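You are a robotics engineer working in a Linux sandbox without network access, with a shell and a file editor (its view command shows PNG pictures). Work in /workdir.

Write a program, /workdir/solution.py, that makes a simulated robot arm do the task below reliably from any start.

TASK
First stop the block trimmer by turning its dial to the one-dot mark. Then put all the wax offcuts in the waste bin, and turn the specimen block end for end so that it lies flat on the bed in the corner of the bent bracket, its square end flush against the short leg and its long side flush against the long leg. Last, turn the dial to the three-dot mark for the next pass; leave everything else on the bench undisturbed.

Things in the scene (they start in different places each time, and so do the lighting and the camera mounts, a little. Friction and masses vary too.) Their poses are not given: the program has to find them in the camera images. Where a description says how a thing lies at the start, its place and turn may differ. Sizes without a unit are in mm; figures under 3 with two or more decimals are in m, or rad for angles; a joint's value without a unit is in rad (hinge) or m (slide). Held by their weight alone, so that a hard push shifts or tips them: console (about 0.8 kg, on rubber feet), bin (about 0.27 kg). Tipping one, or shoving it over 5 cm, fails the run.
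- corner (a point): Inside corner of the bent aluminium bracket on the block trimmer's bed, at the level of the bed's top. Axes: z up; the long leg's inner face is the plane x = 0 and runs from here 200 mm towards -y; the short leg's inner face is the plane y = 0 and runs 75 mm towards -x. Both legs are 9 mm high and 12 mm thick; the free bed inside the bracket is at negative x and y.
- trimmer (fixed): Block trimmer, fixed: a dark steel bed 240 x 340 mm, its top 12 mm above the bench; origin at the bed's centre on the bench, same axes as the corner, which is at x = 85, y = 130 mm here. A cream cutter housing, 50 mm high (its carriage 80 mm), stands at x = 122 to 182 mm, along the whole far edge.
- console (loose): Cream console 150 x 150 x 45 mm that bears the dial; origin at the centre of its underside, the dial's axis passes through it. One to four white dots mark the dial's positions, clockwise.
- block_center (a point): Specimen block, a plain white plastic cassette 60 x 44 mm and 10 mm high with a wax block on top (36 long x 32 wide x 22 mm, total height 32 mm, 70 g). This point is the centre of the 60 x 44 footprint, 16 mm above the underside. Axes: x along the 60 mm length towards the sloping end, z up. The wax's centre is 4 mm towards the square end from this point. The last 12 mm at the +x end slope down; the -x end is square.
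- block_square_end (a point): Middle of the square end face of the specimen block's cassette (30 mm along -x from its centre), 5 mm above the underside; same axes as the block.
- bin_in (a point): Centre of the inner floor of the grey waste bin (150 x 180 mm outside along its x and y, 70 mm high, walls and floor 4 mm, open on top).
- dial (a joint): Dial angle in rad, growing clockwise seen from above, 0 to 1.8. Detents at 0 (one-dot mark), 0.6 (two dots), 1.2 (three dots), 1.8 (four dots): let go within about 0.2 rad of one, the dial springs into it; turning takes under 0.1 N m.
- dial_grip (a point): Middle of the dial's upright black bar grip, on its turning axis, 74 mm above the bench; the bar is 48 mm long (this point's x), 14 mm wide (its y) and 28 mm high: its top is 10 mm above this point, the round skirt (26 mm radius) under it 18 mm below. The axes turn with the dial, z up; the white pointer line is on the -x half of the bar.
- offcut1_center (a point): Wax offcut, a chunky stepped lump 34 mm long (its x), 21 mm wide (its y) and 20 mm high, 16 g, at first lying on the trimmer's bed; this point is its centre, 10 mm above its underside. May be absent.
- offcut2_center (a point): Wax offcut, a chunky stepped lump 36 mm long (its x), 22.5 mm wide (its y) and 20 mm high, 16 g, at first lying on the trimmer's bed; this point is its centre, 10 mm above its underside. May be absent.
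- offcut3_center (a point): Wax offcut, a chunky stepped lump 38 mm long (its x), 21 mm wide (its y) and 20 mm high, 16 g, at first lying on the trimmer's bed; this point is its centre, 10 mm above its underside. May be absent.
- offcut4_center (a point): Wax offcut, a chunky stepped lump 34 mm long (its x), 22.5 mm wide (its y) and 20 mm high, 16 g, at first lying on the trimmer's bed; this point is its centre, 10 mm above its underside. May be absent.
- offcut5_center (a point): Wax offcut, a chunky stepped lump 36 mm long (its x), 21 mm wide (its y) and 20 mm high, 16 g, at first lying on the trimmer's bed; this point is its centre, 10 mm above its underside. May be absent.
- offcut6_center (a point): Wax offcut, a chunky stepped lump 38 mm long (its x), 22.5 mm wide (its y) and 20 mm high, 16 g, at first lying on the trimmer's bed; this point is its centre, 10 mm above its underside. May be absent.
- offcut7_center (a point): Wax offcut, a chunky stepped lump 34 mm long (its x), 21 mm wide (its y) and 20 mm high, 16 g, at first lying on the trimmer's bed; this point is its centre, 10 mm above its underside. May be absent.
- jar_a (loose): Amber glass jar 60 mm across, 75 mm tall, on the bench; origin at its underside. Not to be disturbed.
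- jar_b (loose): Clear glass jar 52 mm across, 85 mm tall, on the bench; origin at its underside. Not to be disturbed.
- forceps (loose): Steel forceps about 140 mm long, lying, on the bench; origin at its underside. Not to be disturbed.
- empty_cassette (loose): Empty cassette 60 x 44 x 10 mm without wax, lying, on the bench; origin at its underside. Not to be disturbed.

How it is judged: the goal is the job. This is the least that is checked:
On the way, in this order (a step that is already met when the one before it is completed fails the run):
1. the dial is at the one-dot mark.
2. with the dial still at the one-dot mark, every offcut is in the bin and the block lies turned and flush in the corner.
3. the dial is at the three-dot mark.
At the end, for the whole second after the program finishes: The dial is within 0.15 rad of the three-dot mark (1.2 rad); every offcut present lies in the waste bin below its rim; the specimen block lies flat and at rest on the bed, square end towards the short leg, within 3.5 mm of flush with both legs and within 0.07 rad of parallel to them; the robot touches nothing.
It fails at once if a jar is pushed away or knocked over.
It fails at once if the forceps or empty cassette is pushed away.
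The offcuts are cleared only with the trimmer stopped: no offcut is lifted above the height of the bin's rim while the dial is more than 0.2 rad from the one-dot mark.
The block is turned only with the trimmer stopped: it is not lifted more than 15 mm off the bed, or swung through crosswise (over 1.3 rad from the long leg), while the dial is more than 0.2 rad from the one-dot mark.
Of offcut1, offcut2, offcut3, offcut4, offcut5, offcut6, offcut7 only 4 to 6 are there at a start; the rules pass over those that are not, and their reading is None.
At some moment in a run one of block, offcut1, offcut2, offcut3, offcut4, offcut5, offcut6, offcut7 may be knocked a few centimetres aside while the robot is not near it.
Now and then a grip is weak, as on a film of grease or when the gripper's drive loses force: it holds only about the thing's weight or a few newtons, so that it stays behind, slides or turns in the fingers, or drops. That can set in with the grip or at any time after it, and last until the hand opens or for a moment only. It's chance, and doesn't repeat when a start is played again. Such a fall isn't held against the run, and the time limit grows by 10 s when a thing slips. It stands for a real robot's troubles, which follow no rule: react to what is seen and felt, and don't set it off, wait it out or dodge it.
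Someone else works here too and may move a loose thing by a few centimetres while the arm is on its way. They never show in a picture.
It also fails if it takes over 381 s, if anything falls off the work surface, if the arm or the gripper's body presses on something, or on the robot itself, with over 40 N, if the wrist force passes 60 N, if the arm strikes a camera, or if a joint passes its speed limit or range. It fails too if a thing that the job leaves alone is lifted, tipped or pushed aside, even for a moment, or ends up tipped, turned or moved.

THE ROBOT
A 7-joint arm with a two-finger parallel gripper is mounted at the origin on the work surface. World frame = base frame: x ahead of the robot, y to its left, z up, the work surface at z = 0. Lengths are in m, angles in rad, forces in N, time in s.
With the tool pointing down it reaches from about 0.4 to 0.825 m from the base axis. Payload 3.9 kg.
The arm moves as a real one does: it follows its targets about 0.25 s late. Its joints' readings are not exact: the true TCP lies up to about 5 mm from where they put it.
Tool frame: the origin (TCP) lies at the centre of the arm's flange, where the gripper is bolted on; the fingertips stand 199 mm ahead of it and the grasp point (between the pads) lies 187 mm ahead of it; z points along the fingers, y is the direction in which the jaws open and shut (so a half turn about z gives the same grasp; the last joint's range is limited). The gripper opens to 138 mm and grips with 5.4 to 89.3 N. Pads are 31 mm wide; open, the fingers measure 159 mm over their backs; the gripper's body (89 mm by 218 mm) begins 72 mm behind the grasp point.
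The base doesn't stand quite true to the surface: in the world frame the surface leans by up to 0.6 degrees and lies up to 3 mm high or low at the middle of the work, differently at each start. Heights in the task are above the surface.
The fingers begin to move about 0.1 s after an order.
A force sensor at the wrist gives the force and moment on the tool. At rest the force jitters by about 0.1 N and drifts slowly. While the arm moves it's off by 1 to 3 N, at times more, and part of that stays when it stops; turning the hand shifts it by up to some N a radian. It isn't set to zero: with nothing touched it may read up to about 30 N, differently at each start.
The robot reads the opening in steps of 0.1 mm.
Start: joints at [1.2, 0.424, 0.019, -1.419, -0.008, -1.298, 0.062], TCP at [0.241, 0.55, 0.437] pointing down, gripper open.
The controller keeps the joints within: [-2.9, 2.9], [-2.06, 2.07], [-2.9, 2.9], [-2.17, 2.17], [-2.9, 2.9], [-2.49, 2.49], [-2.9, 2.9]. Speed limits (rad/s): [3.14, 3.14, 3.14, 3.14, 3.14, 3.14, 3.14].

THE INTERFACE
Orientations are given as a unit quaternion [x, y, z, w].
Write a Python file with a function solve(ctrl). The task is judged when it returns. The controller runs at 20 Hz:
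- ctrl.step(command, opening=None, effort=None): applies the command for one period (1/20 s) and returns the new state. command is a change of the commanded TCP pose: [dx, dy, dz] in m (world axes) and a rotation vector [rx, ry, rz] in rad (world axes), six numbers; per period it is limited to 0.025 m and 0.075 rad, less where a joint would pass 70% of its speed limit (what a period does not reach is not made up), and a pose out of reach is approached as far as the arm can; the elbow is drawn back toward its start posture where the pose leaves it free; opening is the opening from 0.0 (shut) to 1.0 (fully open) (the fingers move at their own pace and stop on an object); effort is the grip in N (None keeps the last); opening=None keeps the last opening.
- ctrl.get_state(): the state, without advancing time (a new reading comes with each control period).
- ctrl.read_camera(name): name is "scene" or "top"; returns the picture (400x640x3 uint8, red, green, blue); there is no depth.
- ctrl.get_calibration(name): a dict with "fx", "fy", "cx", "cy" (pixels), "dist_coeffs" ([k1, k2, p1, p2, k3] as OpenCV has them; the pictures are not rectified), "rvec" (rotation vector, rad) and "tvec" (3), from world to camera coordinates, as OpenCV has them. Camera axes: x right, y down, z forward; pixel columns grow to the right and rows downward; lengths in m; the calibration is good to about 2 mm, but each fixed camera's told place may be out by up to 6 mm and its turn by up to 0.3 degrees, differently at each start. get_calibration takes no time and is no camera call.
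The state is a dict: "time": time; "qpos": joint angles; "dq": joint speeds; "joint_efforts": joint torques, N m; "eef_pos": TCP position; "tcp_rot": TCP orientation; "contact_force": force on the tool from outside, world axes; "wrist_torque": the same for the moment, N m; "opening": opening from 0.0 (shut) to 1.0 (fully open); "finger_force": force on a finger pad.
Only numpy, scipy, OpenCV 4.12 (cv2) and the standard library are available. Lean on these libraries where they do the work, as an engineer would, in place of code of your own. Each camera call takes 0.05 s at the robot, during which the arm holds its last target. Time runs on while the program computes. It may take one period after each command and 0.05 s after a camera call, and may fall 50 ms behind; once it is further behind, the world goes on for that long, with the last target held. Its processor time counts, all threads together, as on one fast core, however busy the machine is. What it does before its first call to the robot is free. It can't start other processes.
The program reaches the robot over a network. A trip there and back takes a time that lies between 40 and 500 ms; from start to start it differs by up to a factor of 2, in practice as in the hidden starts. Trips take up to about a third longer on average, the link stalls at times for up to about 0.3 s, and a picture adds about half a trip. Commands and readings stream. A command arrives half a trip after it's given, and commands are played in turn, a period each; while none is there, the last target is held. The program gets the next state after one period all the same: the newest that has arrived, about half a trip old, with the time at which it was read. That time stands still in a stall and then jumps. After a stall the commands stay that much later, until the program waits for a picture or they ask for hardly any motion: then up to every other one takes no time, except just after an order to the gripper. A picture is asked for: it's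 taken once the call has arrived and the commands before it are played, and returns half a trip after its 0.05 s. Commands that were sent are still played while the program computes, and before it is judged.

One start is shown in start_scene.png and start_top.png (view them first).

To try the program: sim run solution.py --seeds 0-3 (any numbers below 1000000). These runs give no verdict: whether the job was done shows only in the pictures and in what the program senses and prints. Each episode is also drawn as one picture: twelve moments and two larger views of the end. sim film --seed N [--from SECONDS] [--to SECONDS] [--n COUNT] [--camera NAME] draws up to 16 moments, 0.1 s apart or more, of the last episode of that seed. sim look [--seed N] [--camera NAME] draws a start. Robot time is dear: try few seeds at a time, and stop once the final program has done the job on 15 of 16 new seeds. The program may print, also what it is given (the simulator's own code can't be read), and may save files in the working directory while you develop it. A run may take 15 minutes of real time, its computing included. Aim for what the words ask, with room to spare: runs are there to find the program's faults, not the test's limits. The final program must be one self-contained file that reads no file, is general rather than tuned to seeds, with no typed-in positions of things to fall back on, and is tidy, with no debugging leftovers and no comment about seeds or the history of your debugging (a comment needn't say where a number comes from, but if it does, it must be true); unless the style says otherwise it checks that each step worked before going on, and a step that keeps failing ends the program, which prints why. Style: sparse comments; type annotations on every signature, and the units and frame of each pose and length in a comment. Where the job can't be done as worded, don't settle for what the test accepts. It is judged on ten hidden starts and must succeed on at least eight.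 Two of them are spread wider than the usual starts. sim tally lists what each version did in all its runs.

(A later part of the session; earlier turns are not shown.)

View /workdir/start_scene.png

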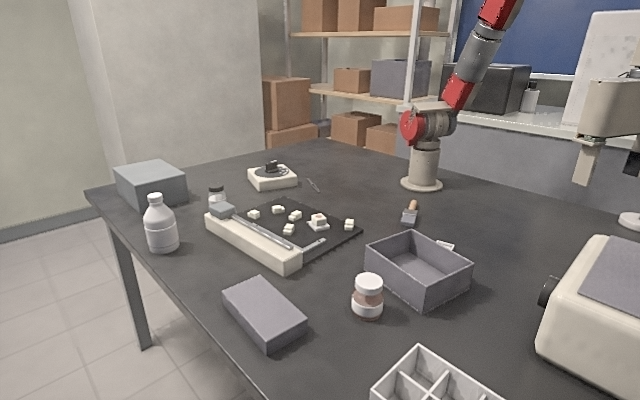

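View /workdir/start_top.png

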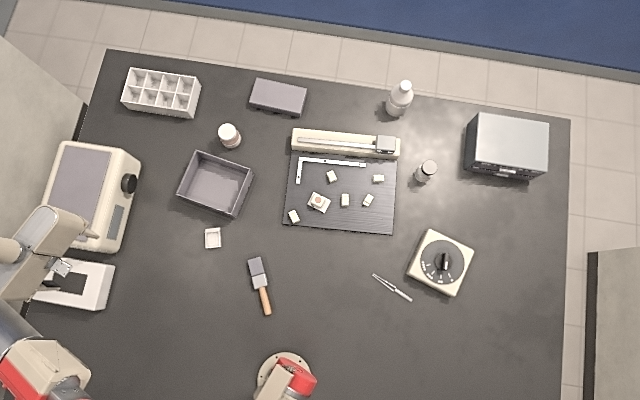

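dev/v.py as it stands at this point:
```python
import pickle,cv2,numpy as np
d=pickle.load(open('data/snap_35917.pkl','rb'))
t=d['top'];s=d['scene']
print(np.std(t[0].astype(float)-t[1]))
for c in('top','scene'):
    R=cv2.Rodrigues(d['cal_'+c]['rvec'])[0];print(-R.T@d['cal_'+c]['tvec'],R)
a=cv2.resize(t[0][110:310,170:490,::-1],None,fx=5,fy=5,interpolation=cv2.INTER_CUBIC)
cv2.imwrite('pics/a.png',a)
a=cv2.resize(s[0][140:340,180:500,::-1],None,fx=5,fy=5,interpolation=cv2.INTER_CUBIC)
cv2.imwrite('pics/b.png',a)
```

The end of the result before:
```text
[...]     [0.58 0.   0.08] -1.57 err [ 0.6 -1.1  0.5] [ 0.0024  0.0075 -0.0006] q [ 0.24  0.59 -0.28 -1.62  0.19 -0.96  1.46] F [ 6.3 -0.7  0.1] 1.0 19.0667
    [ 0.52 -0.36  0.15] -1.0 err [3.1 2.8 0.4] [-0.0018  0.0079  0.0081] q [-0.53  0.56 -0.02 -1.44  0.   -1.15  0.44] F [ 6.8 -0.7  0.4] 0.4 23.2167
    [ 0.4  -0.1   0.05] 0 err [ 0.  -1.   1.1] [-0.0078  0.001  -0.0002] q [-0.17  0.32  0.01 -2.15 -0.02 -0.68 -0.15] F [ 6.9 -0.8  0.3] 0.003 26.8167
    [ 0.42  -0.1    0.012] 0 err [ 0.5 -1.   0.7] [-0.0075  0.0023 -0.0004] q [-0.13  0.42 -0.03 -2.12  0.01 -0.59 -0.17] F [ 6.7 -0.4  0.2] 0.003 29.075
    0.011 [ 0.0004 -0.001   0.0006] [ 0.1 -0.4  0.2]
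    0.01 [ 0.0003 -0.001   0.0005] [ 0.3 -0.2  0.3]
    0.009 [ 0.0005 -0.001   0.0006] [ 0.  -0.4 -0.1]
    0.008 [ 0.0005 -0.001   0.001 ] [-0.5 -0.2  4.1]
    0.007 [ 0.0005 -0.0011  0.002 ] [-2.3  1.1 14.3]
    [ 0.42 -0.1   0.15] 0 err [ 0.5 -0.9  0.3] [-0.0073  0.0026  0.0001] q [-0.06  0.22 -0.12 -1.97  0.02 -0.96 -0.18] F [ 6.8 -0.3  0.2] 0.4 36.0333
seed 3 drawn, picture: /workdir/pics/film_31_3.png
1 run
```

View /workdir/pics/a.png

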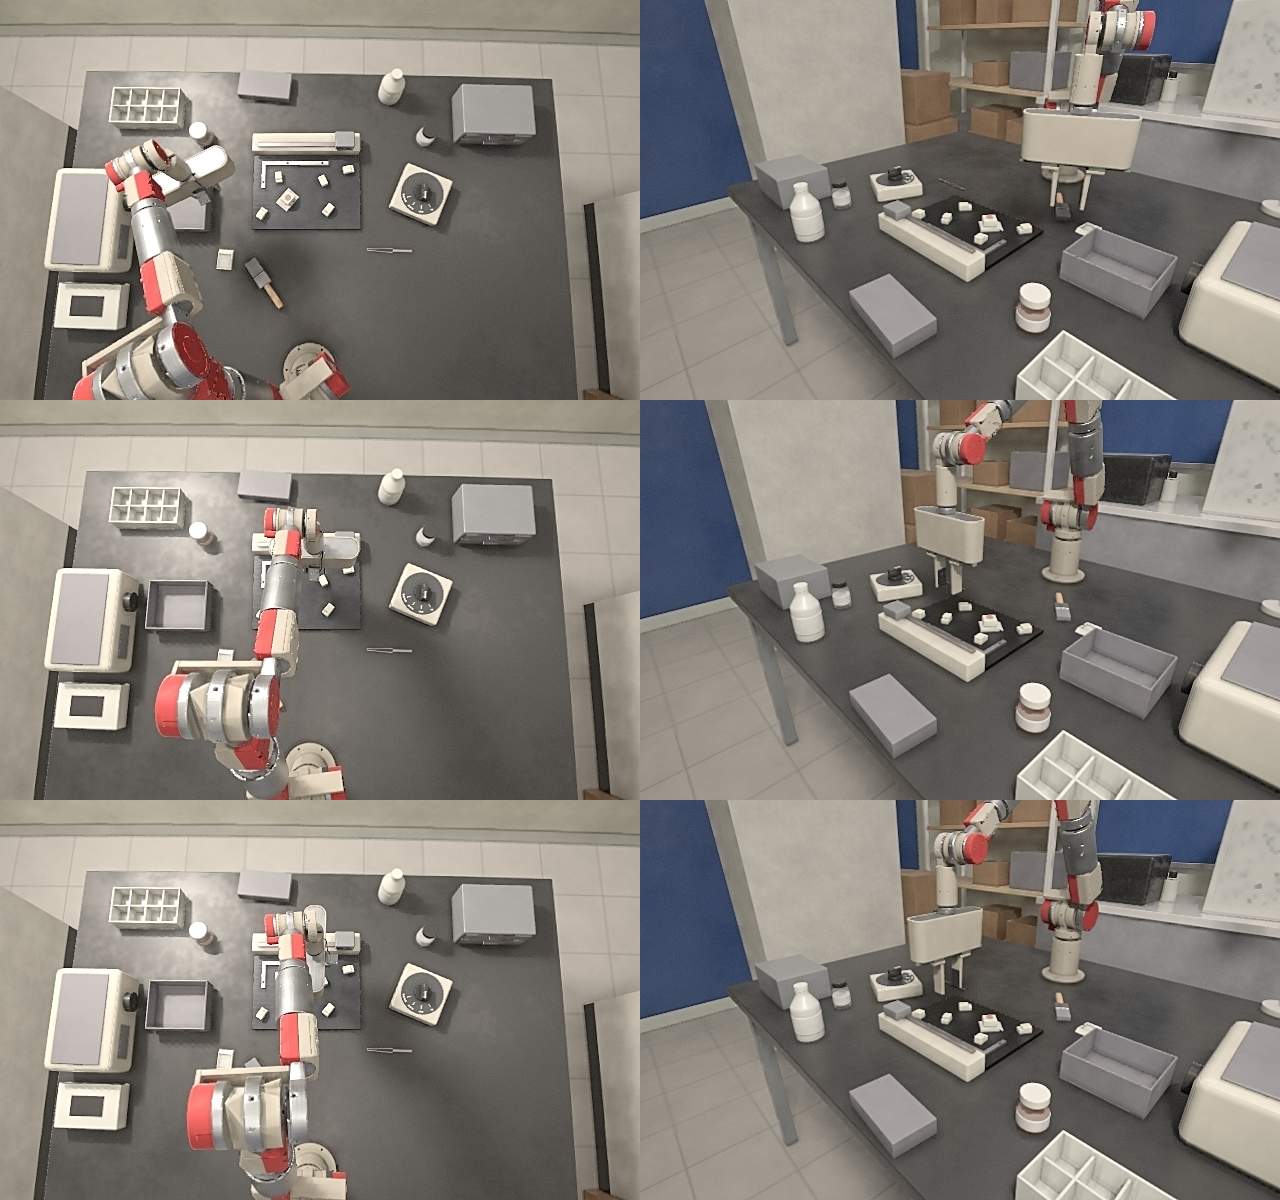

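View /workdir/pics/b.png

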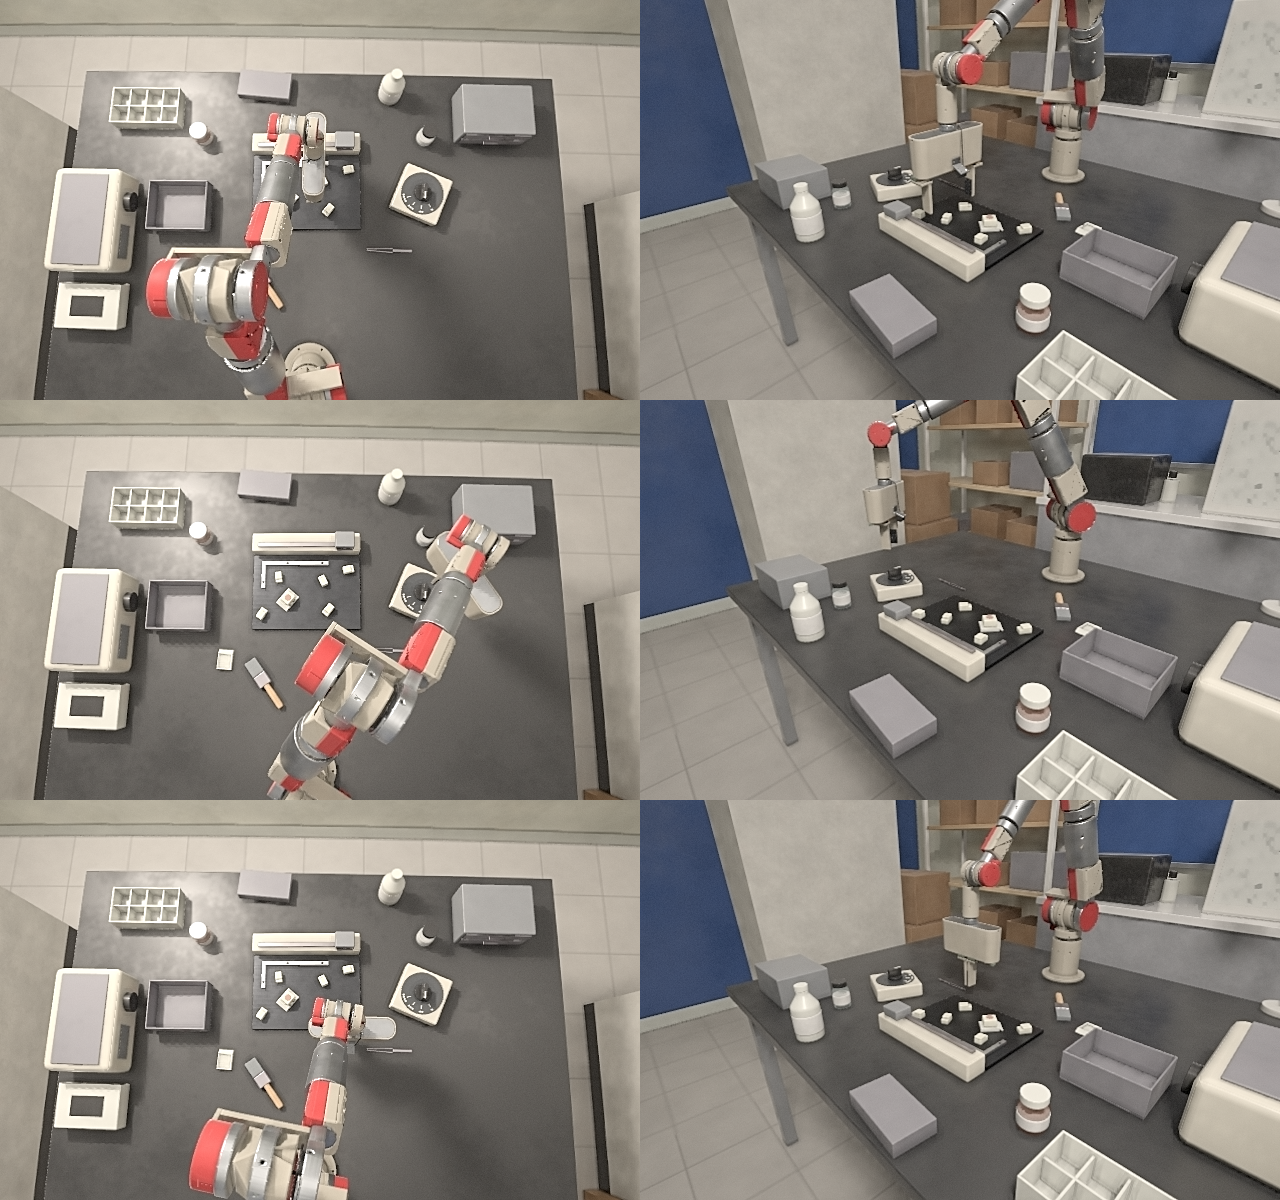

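```bash
cd /workdir; cat > dev/explore2.py <<'E'
import numpy as np, cv2, pickle
from scipy.spatial.transform import Rotation as Ro
def solve(ctrl):
    log=[];pics=[]
    s=ctrl.get_state(); P=s['eef_pos'].copy(); R=Ro.from_quat(s['tcp_rot'])
    st={'P':P,'R':R}
    def step(d,o=None,e=None):
        s=ctrl.step(d,o,e); st['P']=st['P']+d[:3]; st['R']=Ro.from_rotvec(d[3:])*st['R']; log.append((st['P'].copy(),st['R'].as_quat(),s)); return s
    def hold(n,o=None):
        for _ in range(n): s=step(np.zeros(6),o)
        return s
    def go(tip,az,tilt,spin,o=None,v=0.35):
        Rg=Ro.from_euler('z',az)*Ro.from_euler('y',-tilt)*Ro.from_euler('z',spin)*Ro.from_euler('x',np.pi)
        Pg=np.array(tip)-Rg.apply([0,0,0.199])
        dp=Pg-st['P']; dr=(Rg*st['R'].inv()).as_rotvec()
        n=int(max(np.linalg.norm(dp)/(v*.9),np.linalg.norm(dr)/0.9,0.3)*1.5*20)+1
        u=np.linspace(0,1,n+1);u=3*u*u-2*u**3
        for k in np.diff(u): step(np.r_[dp,dr]*k,o)
        s=hold(16)
        print(np.round(tip,3),'err',np.round((s['eef_pos']-Pg)*1e3,1),np.round((Ro.from_quat(s['tcp_rot'])*Rg.inv()).as_rotvec(),4),'q',np.round(s['qpos'],2),'F',np.round(s['contact_force'],1),round(s['opening'],3),s['time'])
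        pic()
    def pic():
        pics.append((ctrl.get_state(),ctrl.read_camera('top'),ctrl.read_camera('scene')))
    pic()
    go([0.6,0.28,0.16],0.45,0.6,0,0.5)
    go([0.62,0.0,0.14],0,0.6,0,0.5)
    go([0.55,-0.33,0.16],-0.5,0.6,0,0.5)
    go([0.32,-0.52,0.2],-1.0,0.0,0,0.5)
    go([0.62,0.0,0.3],0,0.3,0,0.5)
    go([0.75,0.0,0.62],0,1.4,0,0.5)
    go([0.75,0.0,0.62],0,1.4,1.57,0.5)
    go([0.78,0.36,0.33],0.45,0.3,1.57,0.5)
    go([0.78,0.36,0.33],0.45,0.3,0.1,0.5)
    pickle.dump((log,pics,ctrl.get_calibration('top'),ctrl.get_calibration('scene')),open('/workdir/data/ex2.pkl','wb'))
E
sim run dev/explore2.py --seeds 5; cat > dev/v.py <<'E'
import pickle,cv2,numpy as np
from scipy.spatial.transform import Rotation as Ro
log,pics,a,b=pickle.load(open('data/ex2.pkl','rb'))
def proj(c,P):
    K=np.array([[c['fx'],0,c['cx']],[0,c['fy'],c['cy']],[0,0,1]])
    return cv2.projectPoints(np.array(P,float).reshape(-1,3),c['rvec'],c['tvec'],K,c['dist_coeffs'])[0].reshape(-1,2)
out=[]
for i in (1,2,3,6,7,8,9):
  for c,im in((a,pics[i][1]),(b,pics[i][2])):
    s=pics[i][0];p=s['eef_pos']+Ro.from_quat(s['tcp_rot']).apply([0,0,.16]);uv=proj(c,p)[0]
    w=80 if i<6 else 160
    out.append(cv2.resize(cv2.getRectSubPix(im[:,:,::-1].copy(),(w,w),tuple(np.round(uv))),(480,480),interpolation=cv2.INTER_CUBIC))
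out+= [cv2.resize(pics[4][1][:,:,::-1],(480,480))]*2
cv2.imwrite('pics/a.png',np.vstack([np.hstack(out[r*4:r*4+4]) for r in range(4)]))
E
python3 dev/v.py
```

View /workdir/pics/a.png

```text
seed 5: ran (33.52 s)
  peaks (forces smoothed over 0.04 s; joint_speed as a share of its limit): {'wrist_N': 2.95, 'joint_speed': 0.51}
  printed:
    [0.6  0.28 0.16] err [ 5.  -2.5  0.9] [-0.0001  0.0034 -0.0111] q [ 0.64  0.36 -0.18 -1.91  0.14 -0.28 -0.08] F [  2.7 -16.8  -3.5] 0.5 3.6333
    [0.62 0.   0.14] err [ 5.4 -2.4  1.3] [ 0.0015  0.0011 -0.0113] q [ 0.28  0.34 -0.25 -2.02  0.22 -0.2  -0.13] F [  3.1 -16.6  -3.4] 0.5 6.3333
    [ 0.55 -0.33  0.16] err [ 5.  -2.9  0.3] [ 0.0027  0.0018 -0.0132] q [-0.28  0.35 -0.26 -1.93  0.29 -0.28 -0.24] F [  3.7 -16.3  -2.7] 0.5 9.1917
    [ 0.32 -0.52  0.2 ] err [ 6.  -2.7  0.2] [-0.0015  0.0056 -0.0106] q [-0.81  0.53 -0.24 -1.39  0.12 -1.24 -0.04] F [  4.3 -17.   -3.4] 0.5 12.0417
    [0.62 0.   0.3 ] err [ 5.4 -3.6  0.5] [-0.0048  0.0023 -0.0124] q [-0.06  0.24  0.15 -1.57 -0.08 -1.04  0.12] F [  3.8 -16.9  -3.2] 0.5 16.3417
    [0.75 0.   0.62] err [ 5.2 -4.2 -1.9] [ 0.0127  0.0166 -0.0091] q [ 0.65  0.14 -0.66 -1.67 -0.58  0.02  0.67] F [  2.6 -16.1  -3.9] 0.5 19.6917
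    [0.75 0.   0.62] err [ 6.6 -2.9 -3.1] [ 0.0084 -0.0052 -0.0184] q [ 0.75  0.17 -0.77 -1.65 -0.38  0.04 -1.06] F [  1.8 -16.2  -4.6] 0.501 23.8917
    [0.78 0.36 0.33] err [ 5.7 -4.2 -1. ] [-0.0065 -0.0133 -0.0167] q [ 0.43  0.78  0.11 -0.62 -0.11 -1.43 -1.51] F [  2.3 -16.8  -3.4] 0.501 27.4417
    [0.78 0.36 0.33] err [ 6.7 -2.8 -3.7] [-0.0118  0.0132 -0.0137] q [ 0.46  0.81  0.03 -0.57 -0.03 -1.48 -0.06] F [  3.4 -16.4  -3.2] 0.5 31.4083
seed 5 drawn, picture: /workdir/pics/film_32_5.png
1 run
```

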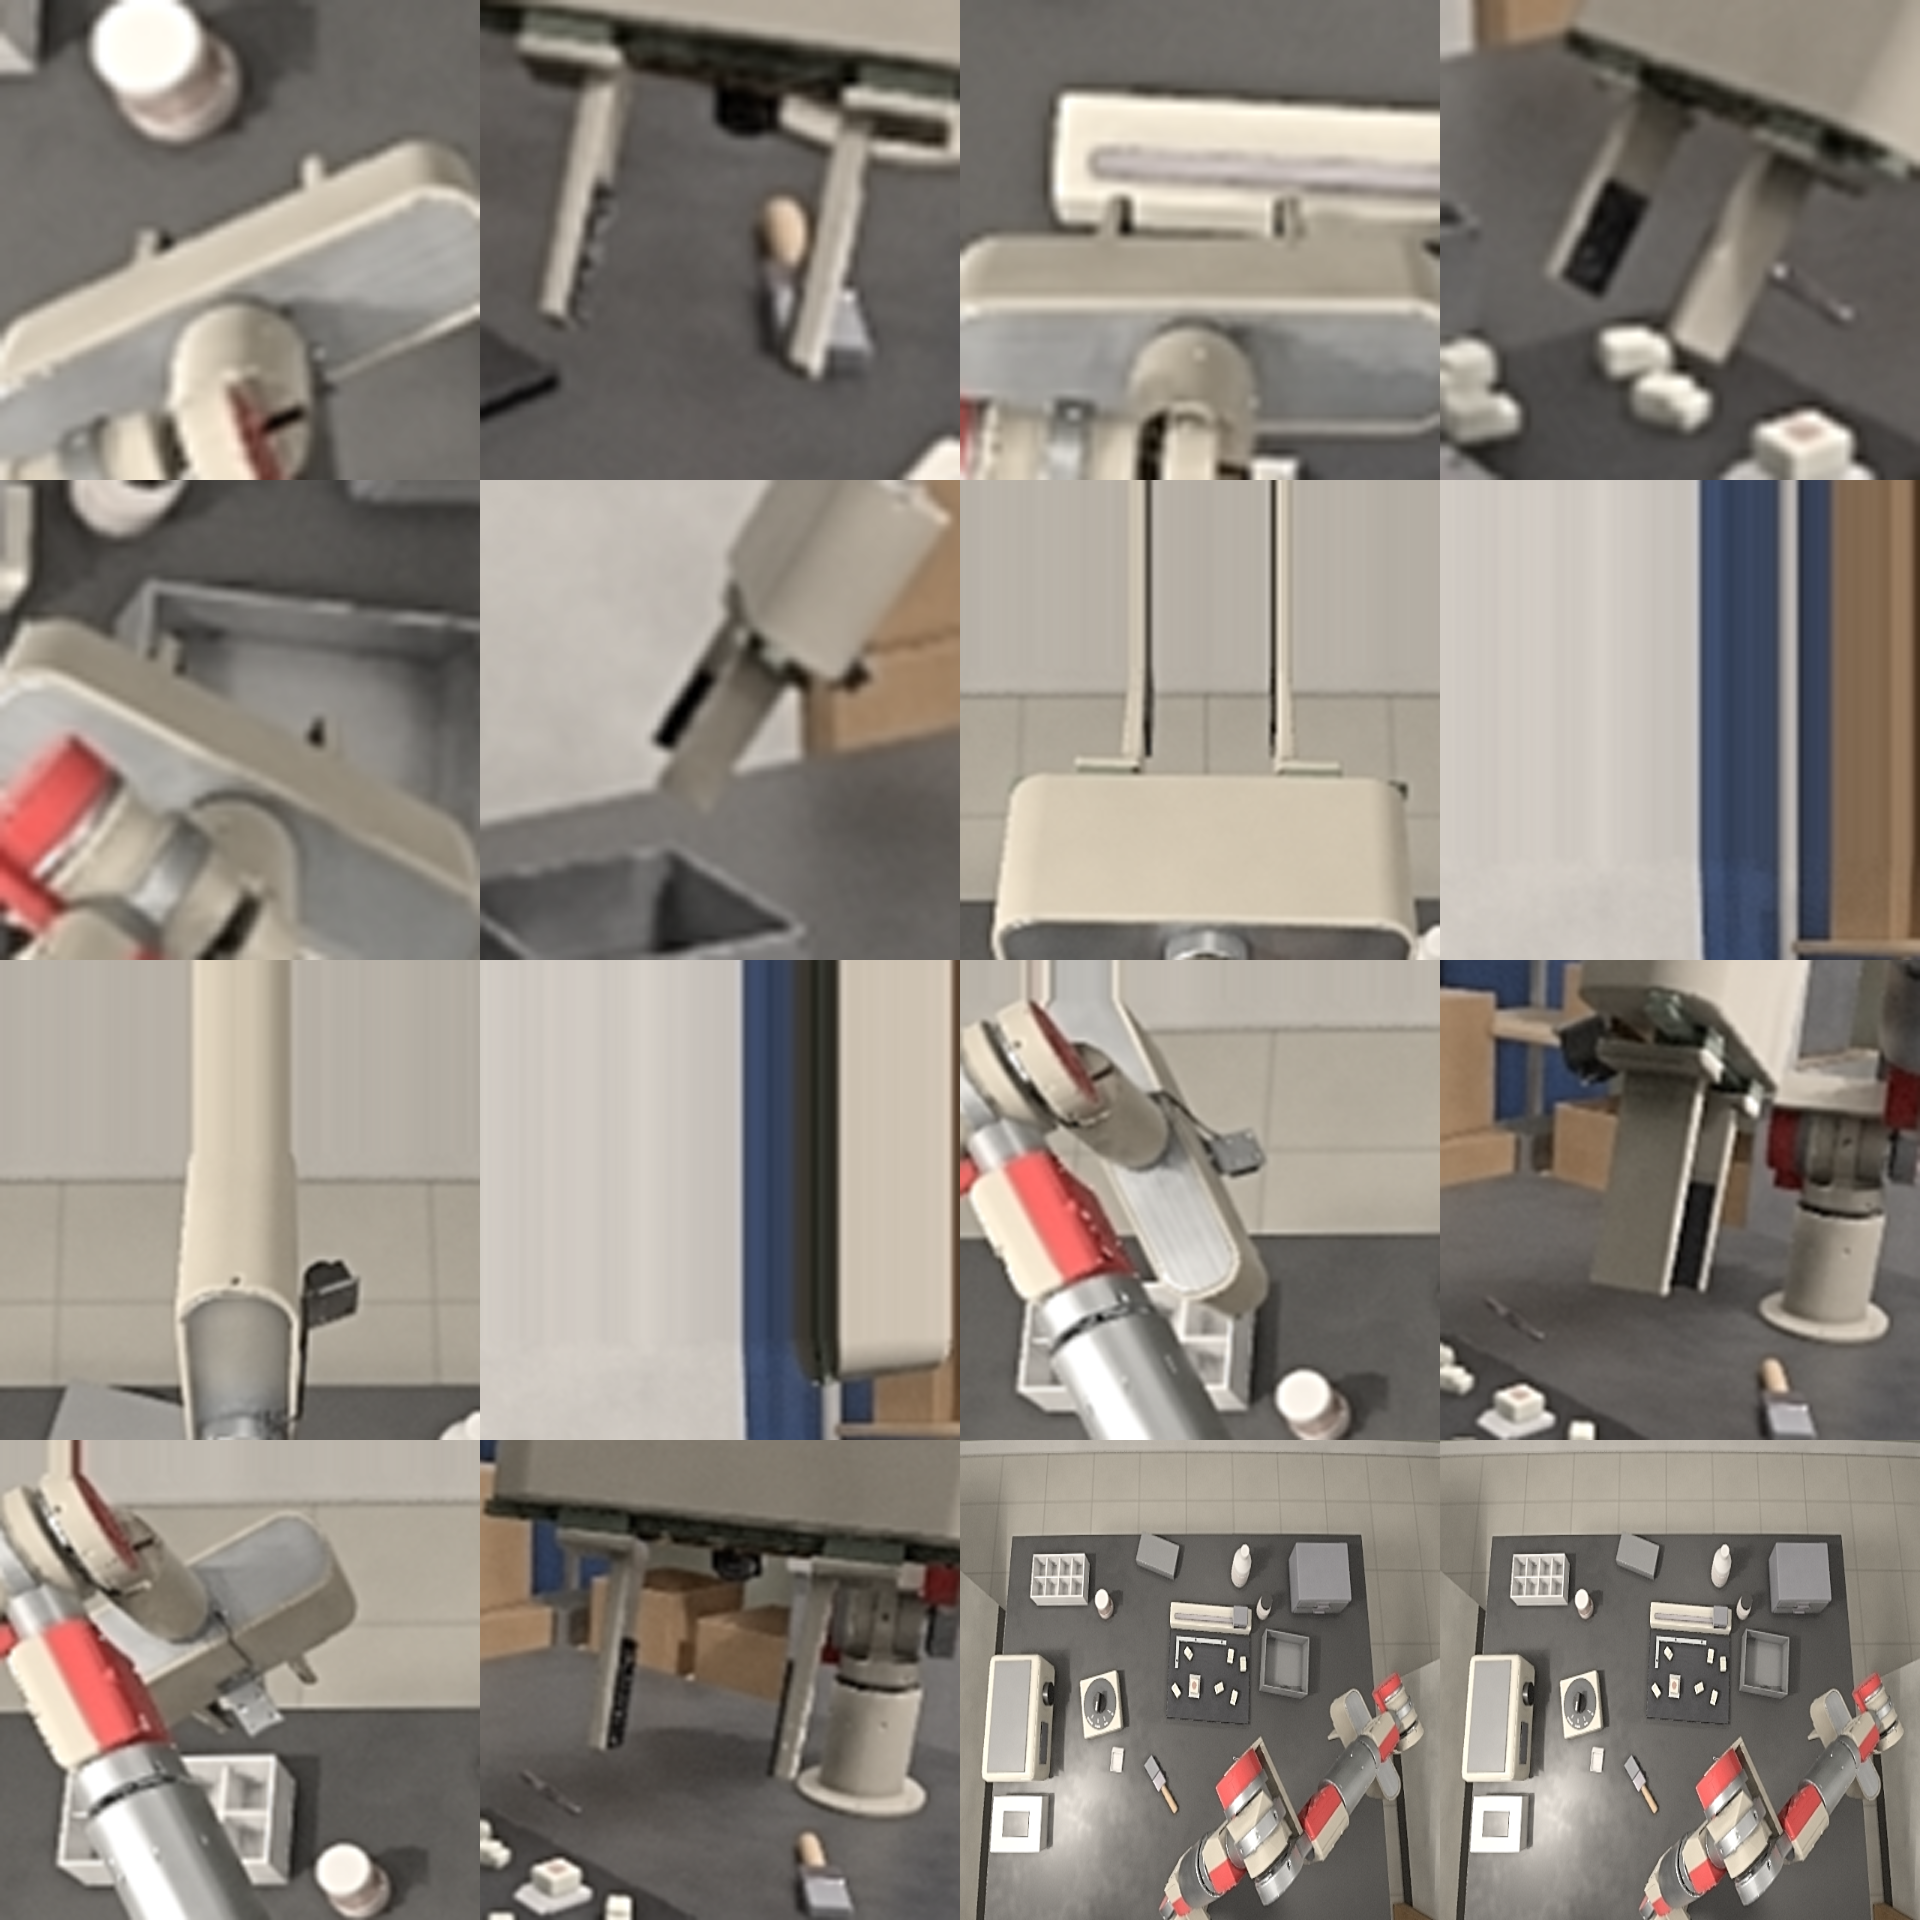

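```bash
cd /workdir; cat > dev/v2.py <<'E'
import pickle,cv2,numpy as np
log,pics,a,b=pickle.load(open('data/ex2.pkl','rb'))
for i in list(range(0,12))+list(range(40,66,2)): print(i,round(log[i][2]['time'],3),np.round((log[i][2]['eef_pos']-log[i][0])*1e3,1),np.round(log[i][2]['contact_force'],1))
def proj(c,P):
    K=np.array([[c['fx'],0,c['cx']],[0,c['fy'],c['cy']],[0,0,1]])
    return cv2.projectPoints(np.array(P,float).reshape(-1,3),c['rvec'],c['tvec'],K,c['dist_coeffs'])[0].reshape(-1,2)
def rect(c,im,cx,cy,h,z,res):
    n=int(2*h/res);u=(np.arange(n)-(n-1)/2)*res
    X,Y=np.meshgrid(cx-u,cy-u,indexing='ij');uv=proj(c,np.dstack([X,Y,X*0+z])).reshape(n,n,2).astype('f4')
    return cv2.remap(im,uv,None,cv2.INTER_CUBIC),X,Y
o=[];o2=[]
for s in range(30):
    d=pickle.load(open(f'data/s{s}.pkl','rb'));im=d['top'][0];c=d['cal_top']
    r,X,Y=rect(c,im,.58,0,.15,.044,.002);f=cv2.GaussianBlur(r.astype('f4'),(0,0),2)
    i=np.unravel_index(np.argmax(f[...,0]-f[...,1]),X.shape);p=np.array([X[i],Y[i],.03])
    t=[]
    for k in('top','scene'):
        uv=proj(d['cal_'+k],p)[0];t.append(cv2.resize(cv2.getRectSubPix(d[k][0],(38,38),tuple(np.round(uv))),None,fx=5,fy=5,interpolation=cv2.INTER_CUBIC))
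    o.append(np.hstack(t))
    r,X,Y=rect(c,im,.58,0,.55,.045,.004);g=r.astype('f4').mean(2)
    u=np.arange(-18,19)*4;R=np.hypot(*np.meshgrid(u,u));k=np.where(R<58,-1.,0)/(R<58).sum()+((R>66)&(R<74))/((R>66)&(R<74)).sum()
    sc=cv2.filter2D(g,-1,k)*(abs(X-.58)<.2);i=np.unravel_index(np.argmax(sc),X.shape)
    o2.append(rect(c,im,X[i],Y[i],.1,.046,.2/300)[0][:299,:299])
cv2.imwrite('pics/a.png',np.vstack([np.hstack(o[r*5:r*5+5]) for r in range(6)])[:,:,::-1])
cv2.imwrite('pics/b.png',np.vstack([np.hstack(o2[r*6:r*6+6]) for r in range(5)])[:,:,::-1])
E
python3 dev/v2.py
```

View /workdir/pics/a.png

View /workdir/pics/b.png

```text
0 0.825 [-0.4  0.6  0.3] [  3.1 -16.2  -3.1]
1 0.875 [-1.7  2.2  0.9] [  3.2 -16.1  -3.2]
2 0.917 [-3.8  4.7  1.8] [  3.1 -16.2  -3.2]
3 0.967 [-6.7  8.2  3. ] [  3.  -16.2  -3.1]
4 1.017 [-10.3  12.6   4.5] [  3.  -16.2  -3.2]
5 1.067 [-14.6  17.9   6.4] [  3.  -16.2  -3.2]
6 1.117 [-19.5  23.9   8.5] [  3.1 -16.3  -3.1]
7 1.183 [-24.9  30.4  11.2] [  2.1 -15.9  -3.5]
8 1.217 [-30.2  37.5  14.4] [  1.4 -15.9  -3.1]
9 1.275 [-33.9  44.3  18.3] [  3.2 -13.6  -2.8]
10 1.3 [-39.4  51.6  21.3] [  3.  -14.1  -1.6]
11 1.367 [-42.3  55.5  22.6] [  3.4 -16.3  -3.6]
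40 2.8 [-36.8  48.5  24.8] [  4.  -16.2  -3.1]
42 2.917 [-20.8  27.2  19. ] [  4.2 -17.4  -3.6]
44 3.033 [-7.5  8.3 14. ] [  5.1 -19.3  -3.4]
46 3.117 [-1.8  1.5 11.3] [  2.7 -17.4  -3.1]
48 3.225 [ 3.1 -3.8  7.6] [  4.  -17.7  -2.4]
50 3.325 [ 4.6 -4.3  4.5] [  2.5 -17.   -2.6]
52 3.425 [ 5.1 -3.9  2.6] [  2.5 -16.9  -3.6]
54 3.517 [ 5.2 -3.3  1.6] [  3.1 -16.7  -3.7]
56 3.6 [ 5.1 -2.8  1.1] [  2.7 -16.7  -3.4]
58 4.45 [ 5.5 -2.1  0.4] [  3.1 -16.6  -2.7]
60 4.542 [5.1 7.5 1.2] [  2.9 -17.   -2.9]
62 4.658 [ 4.4 25.   2.7] [  3.3 -16.9  -2.8]
64 4.758 [ 3.6 48.   4.7] [  3.2 -16.1  -2.6]
```

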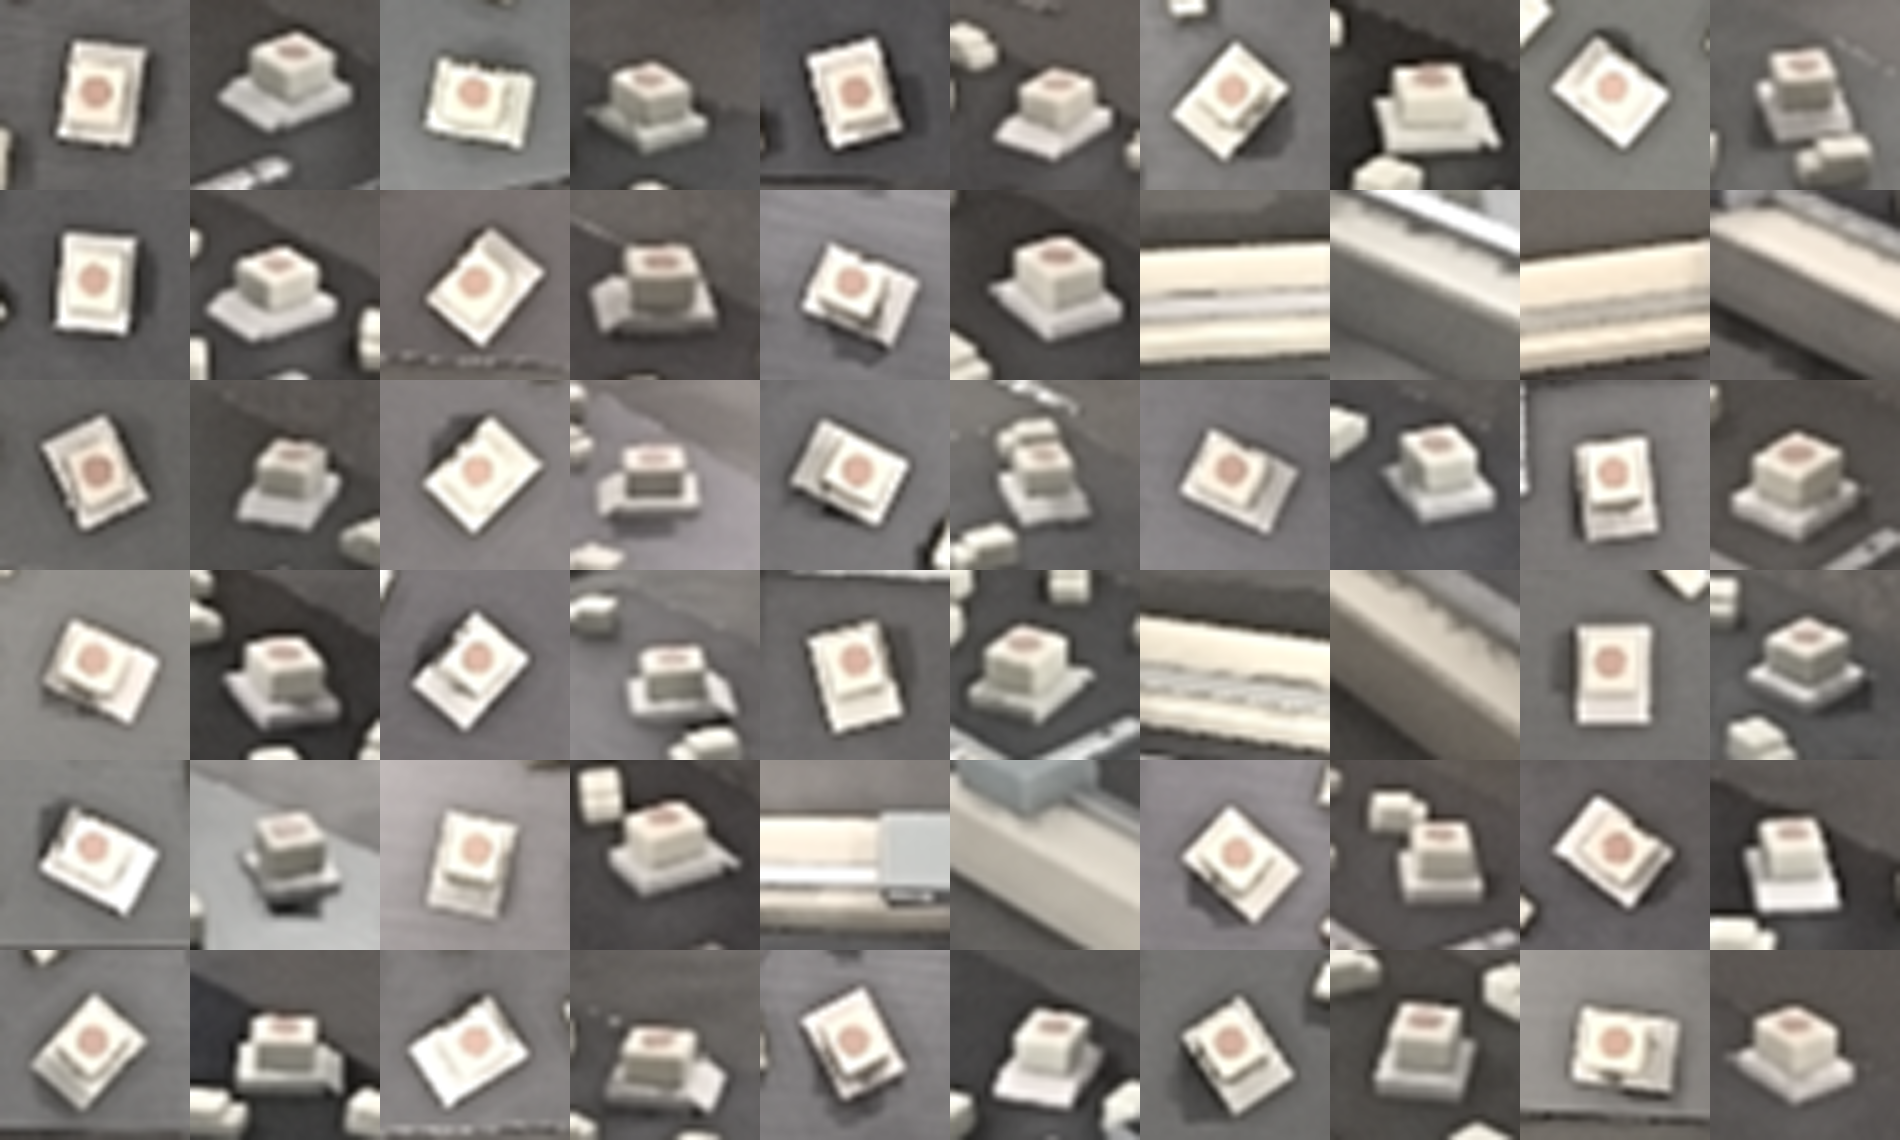

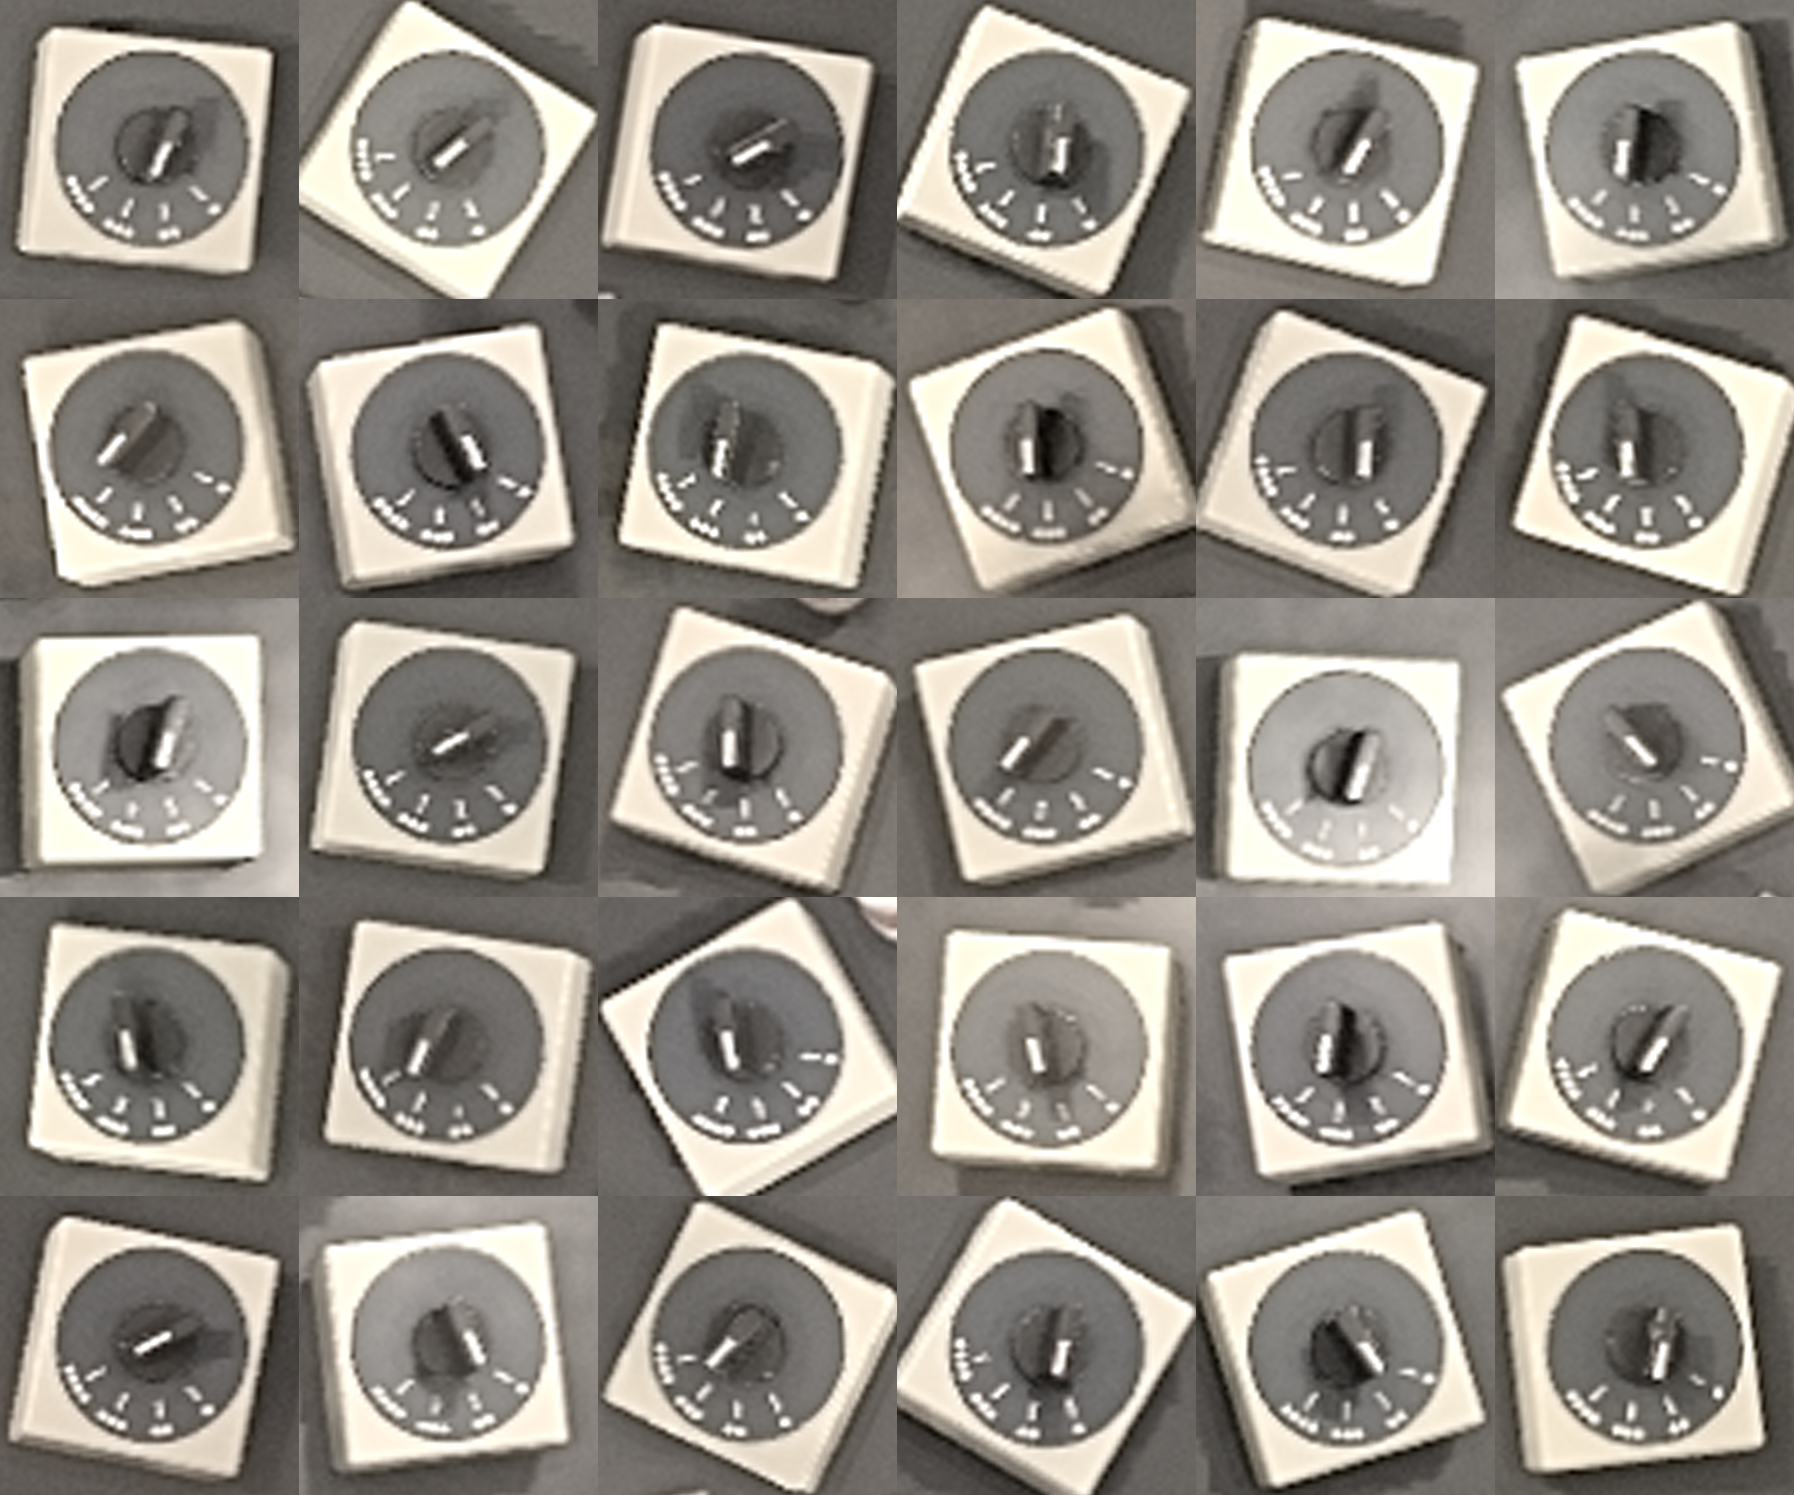

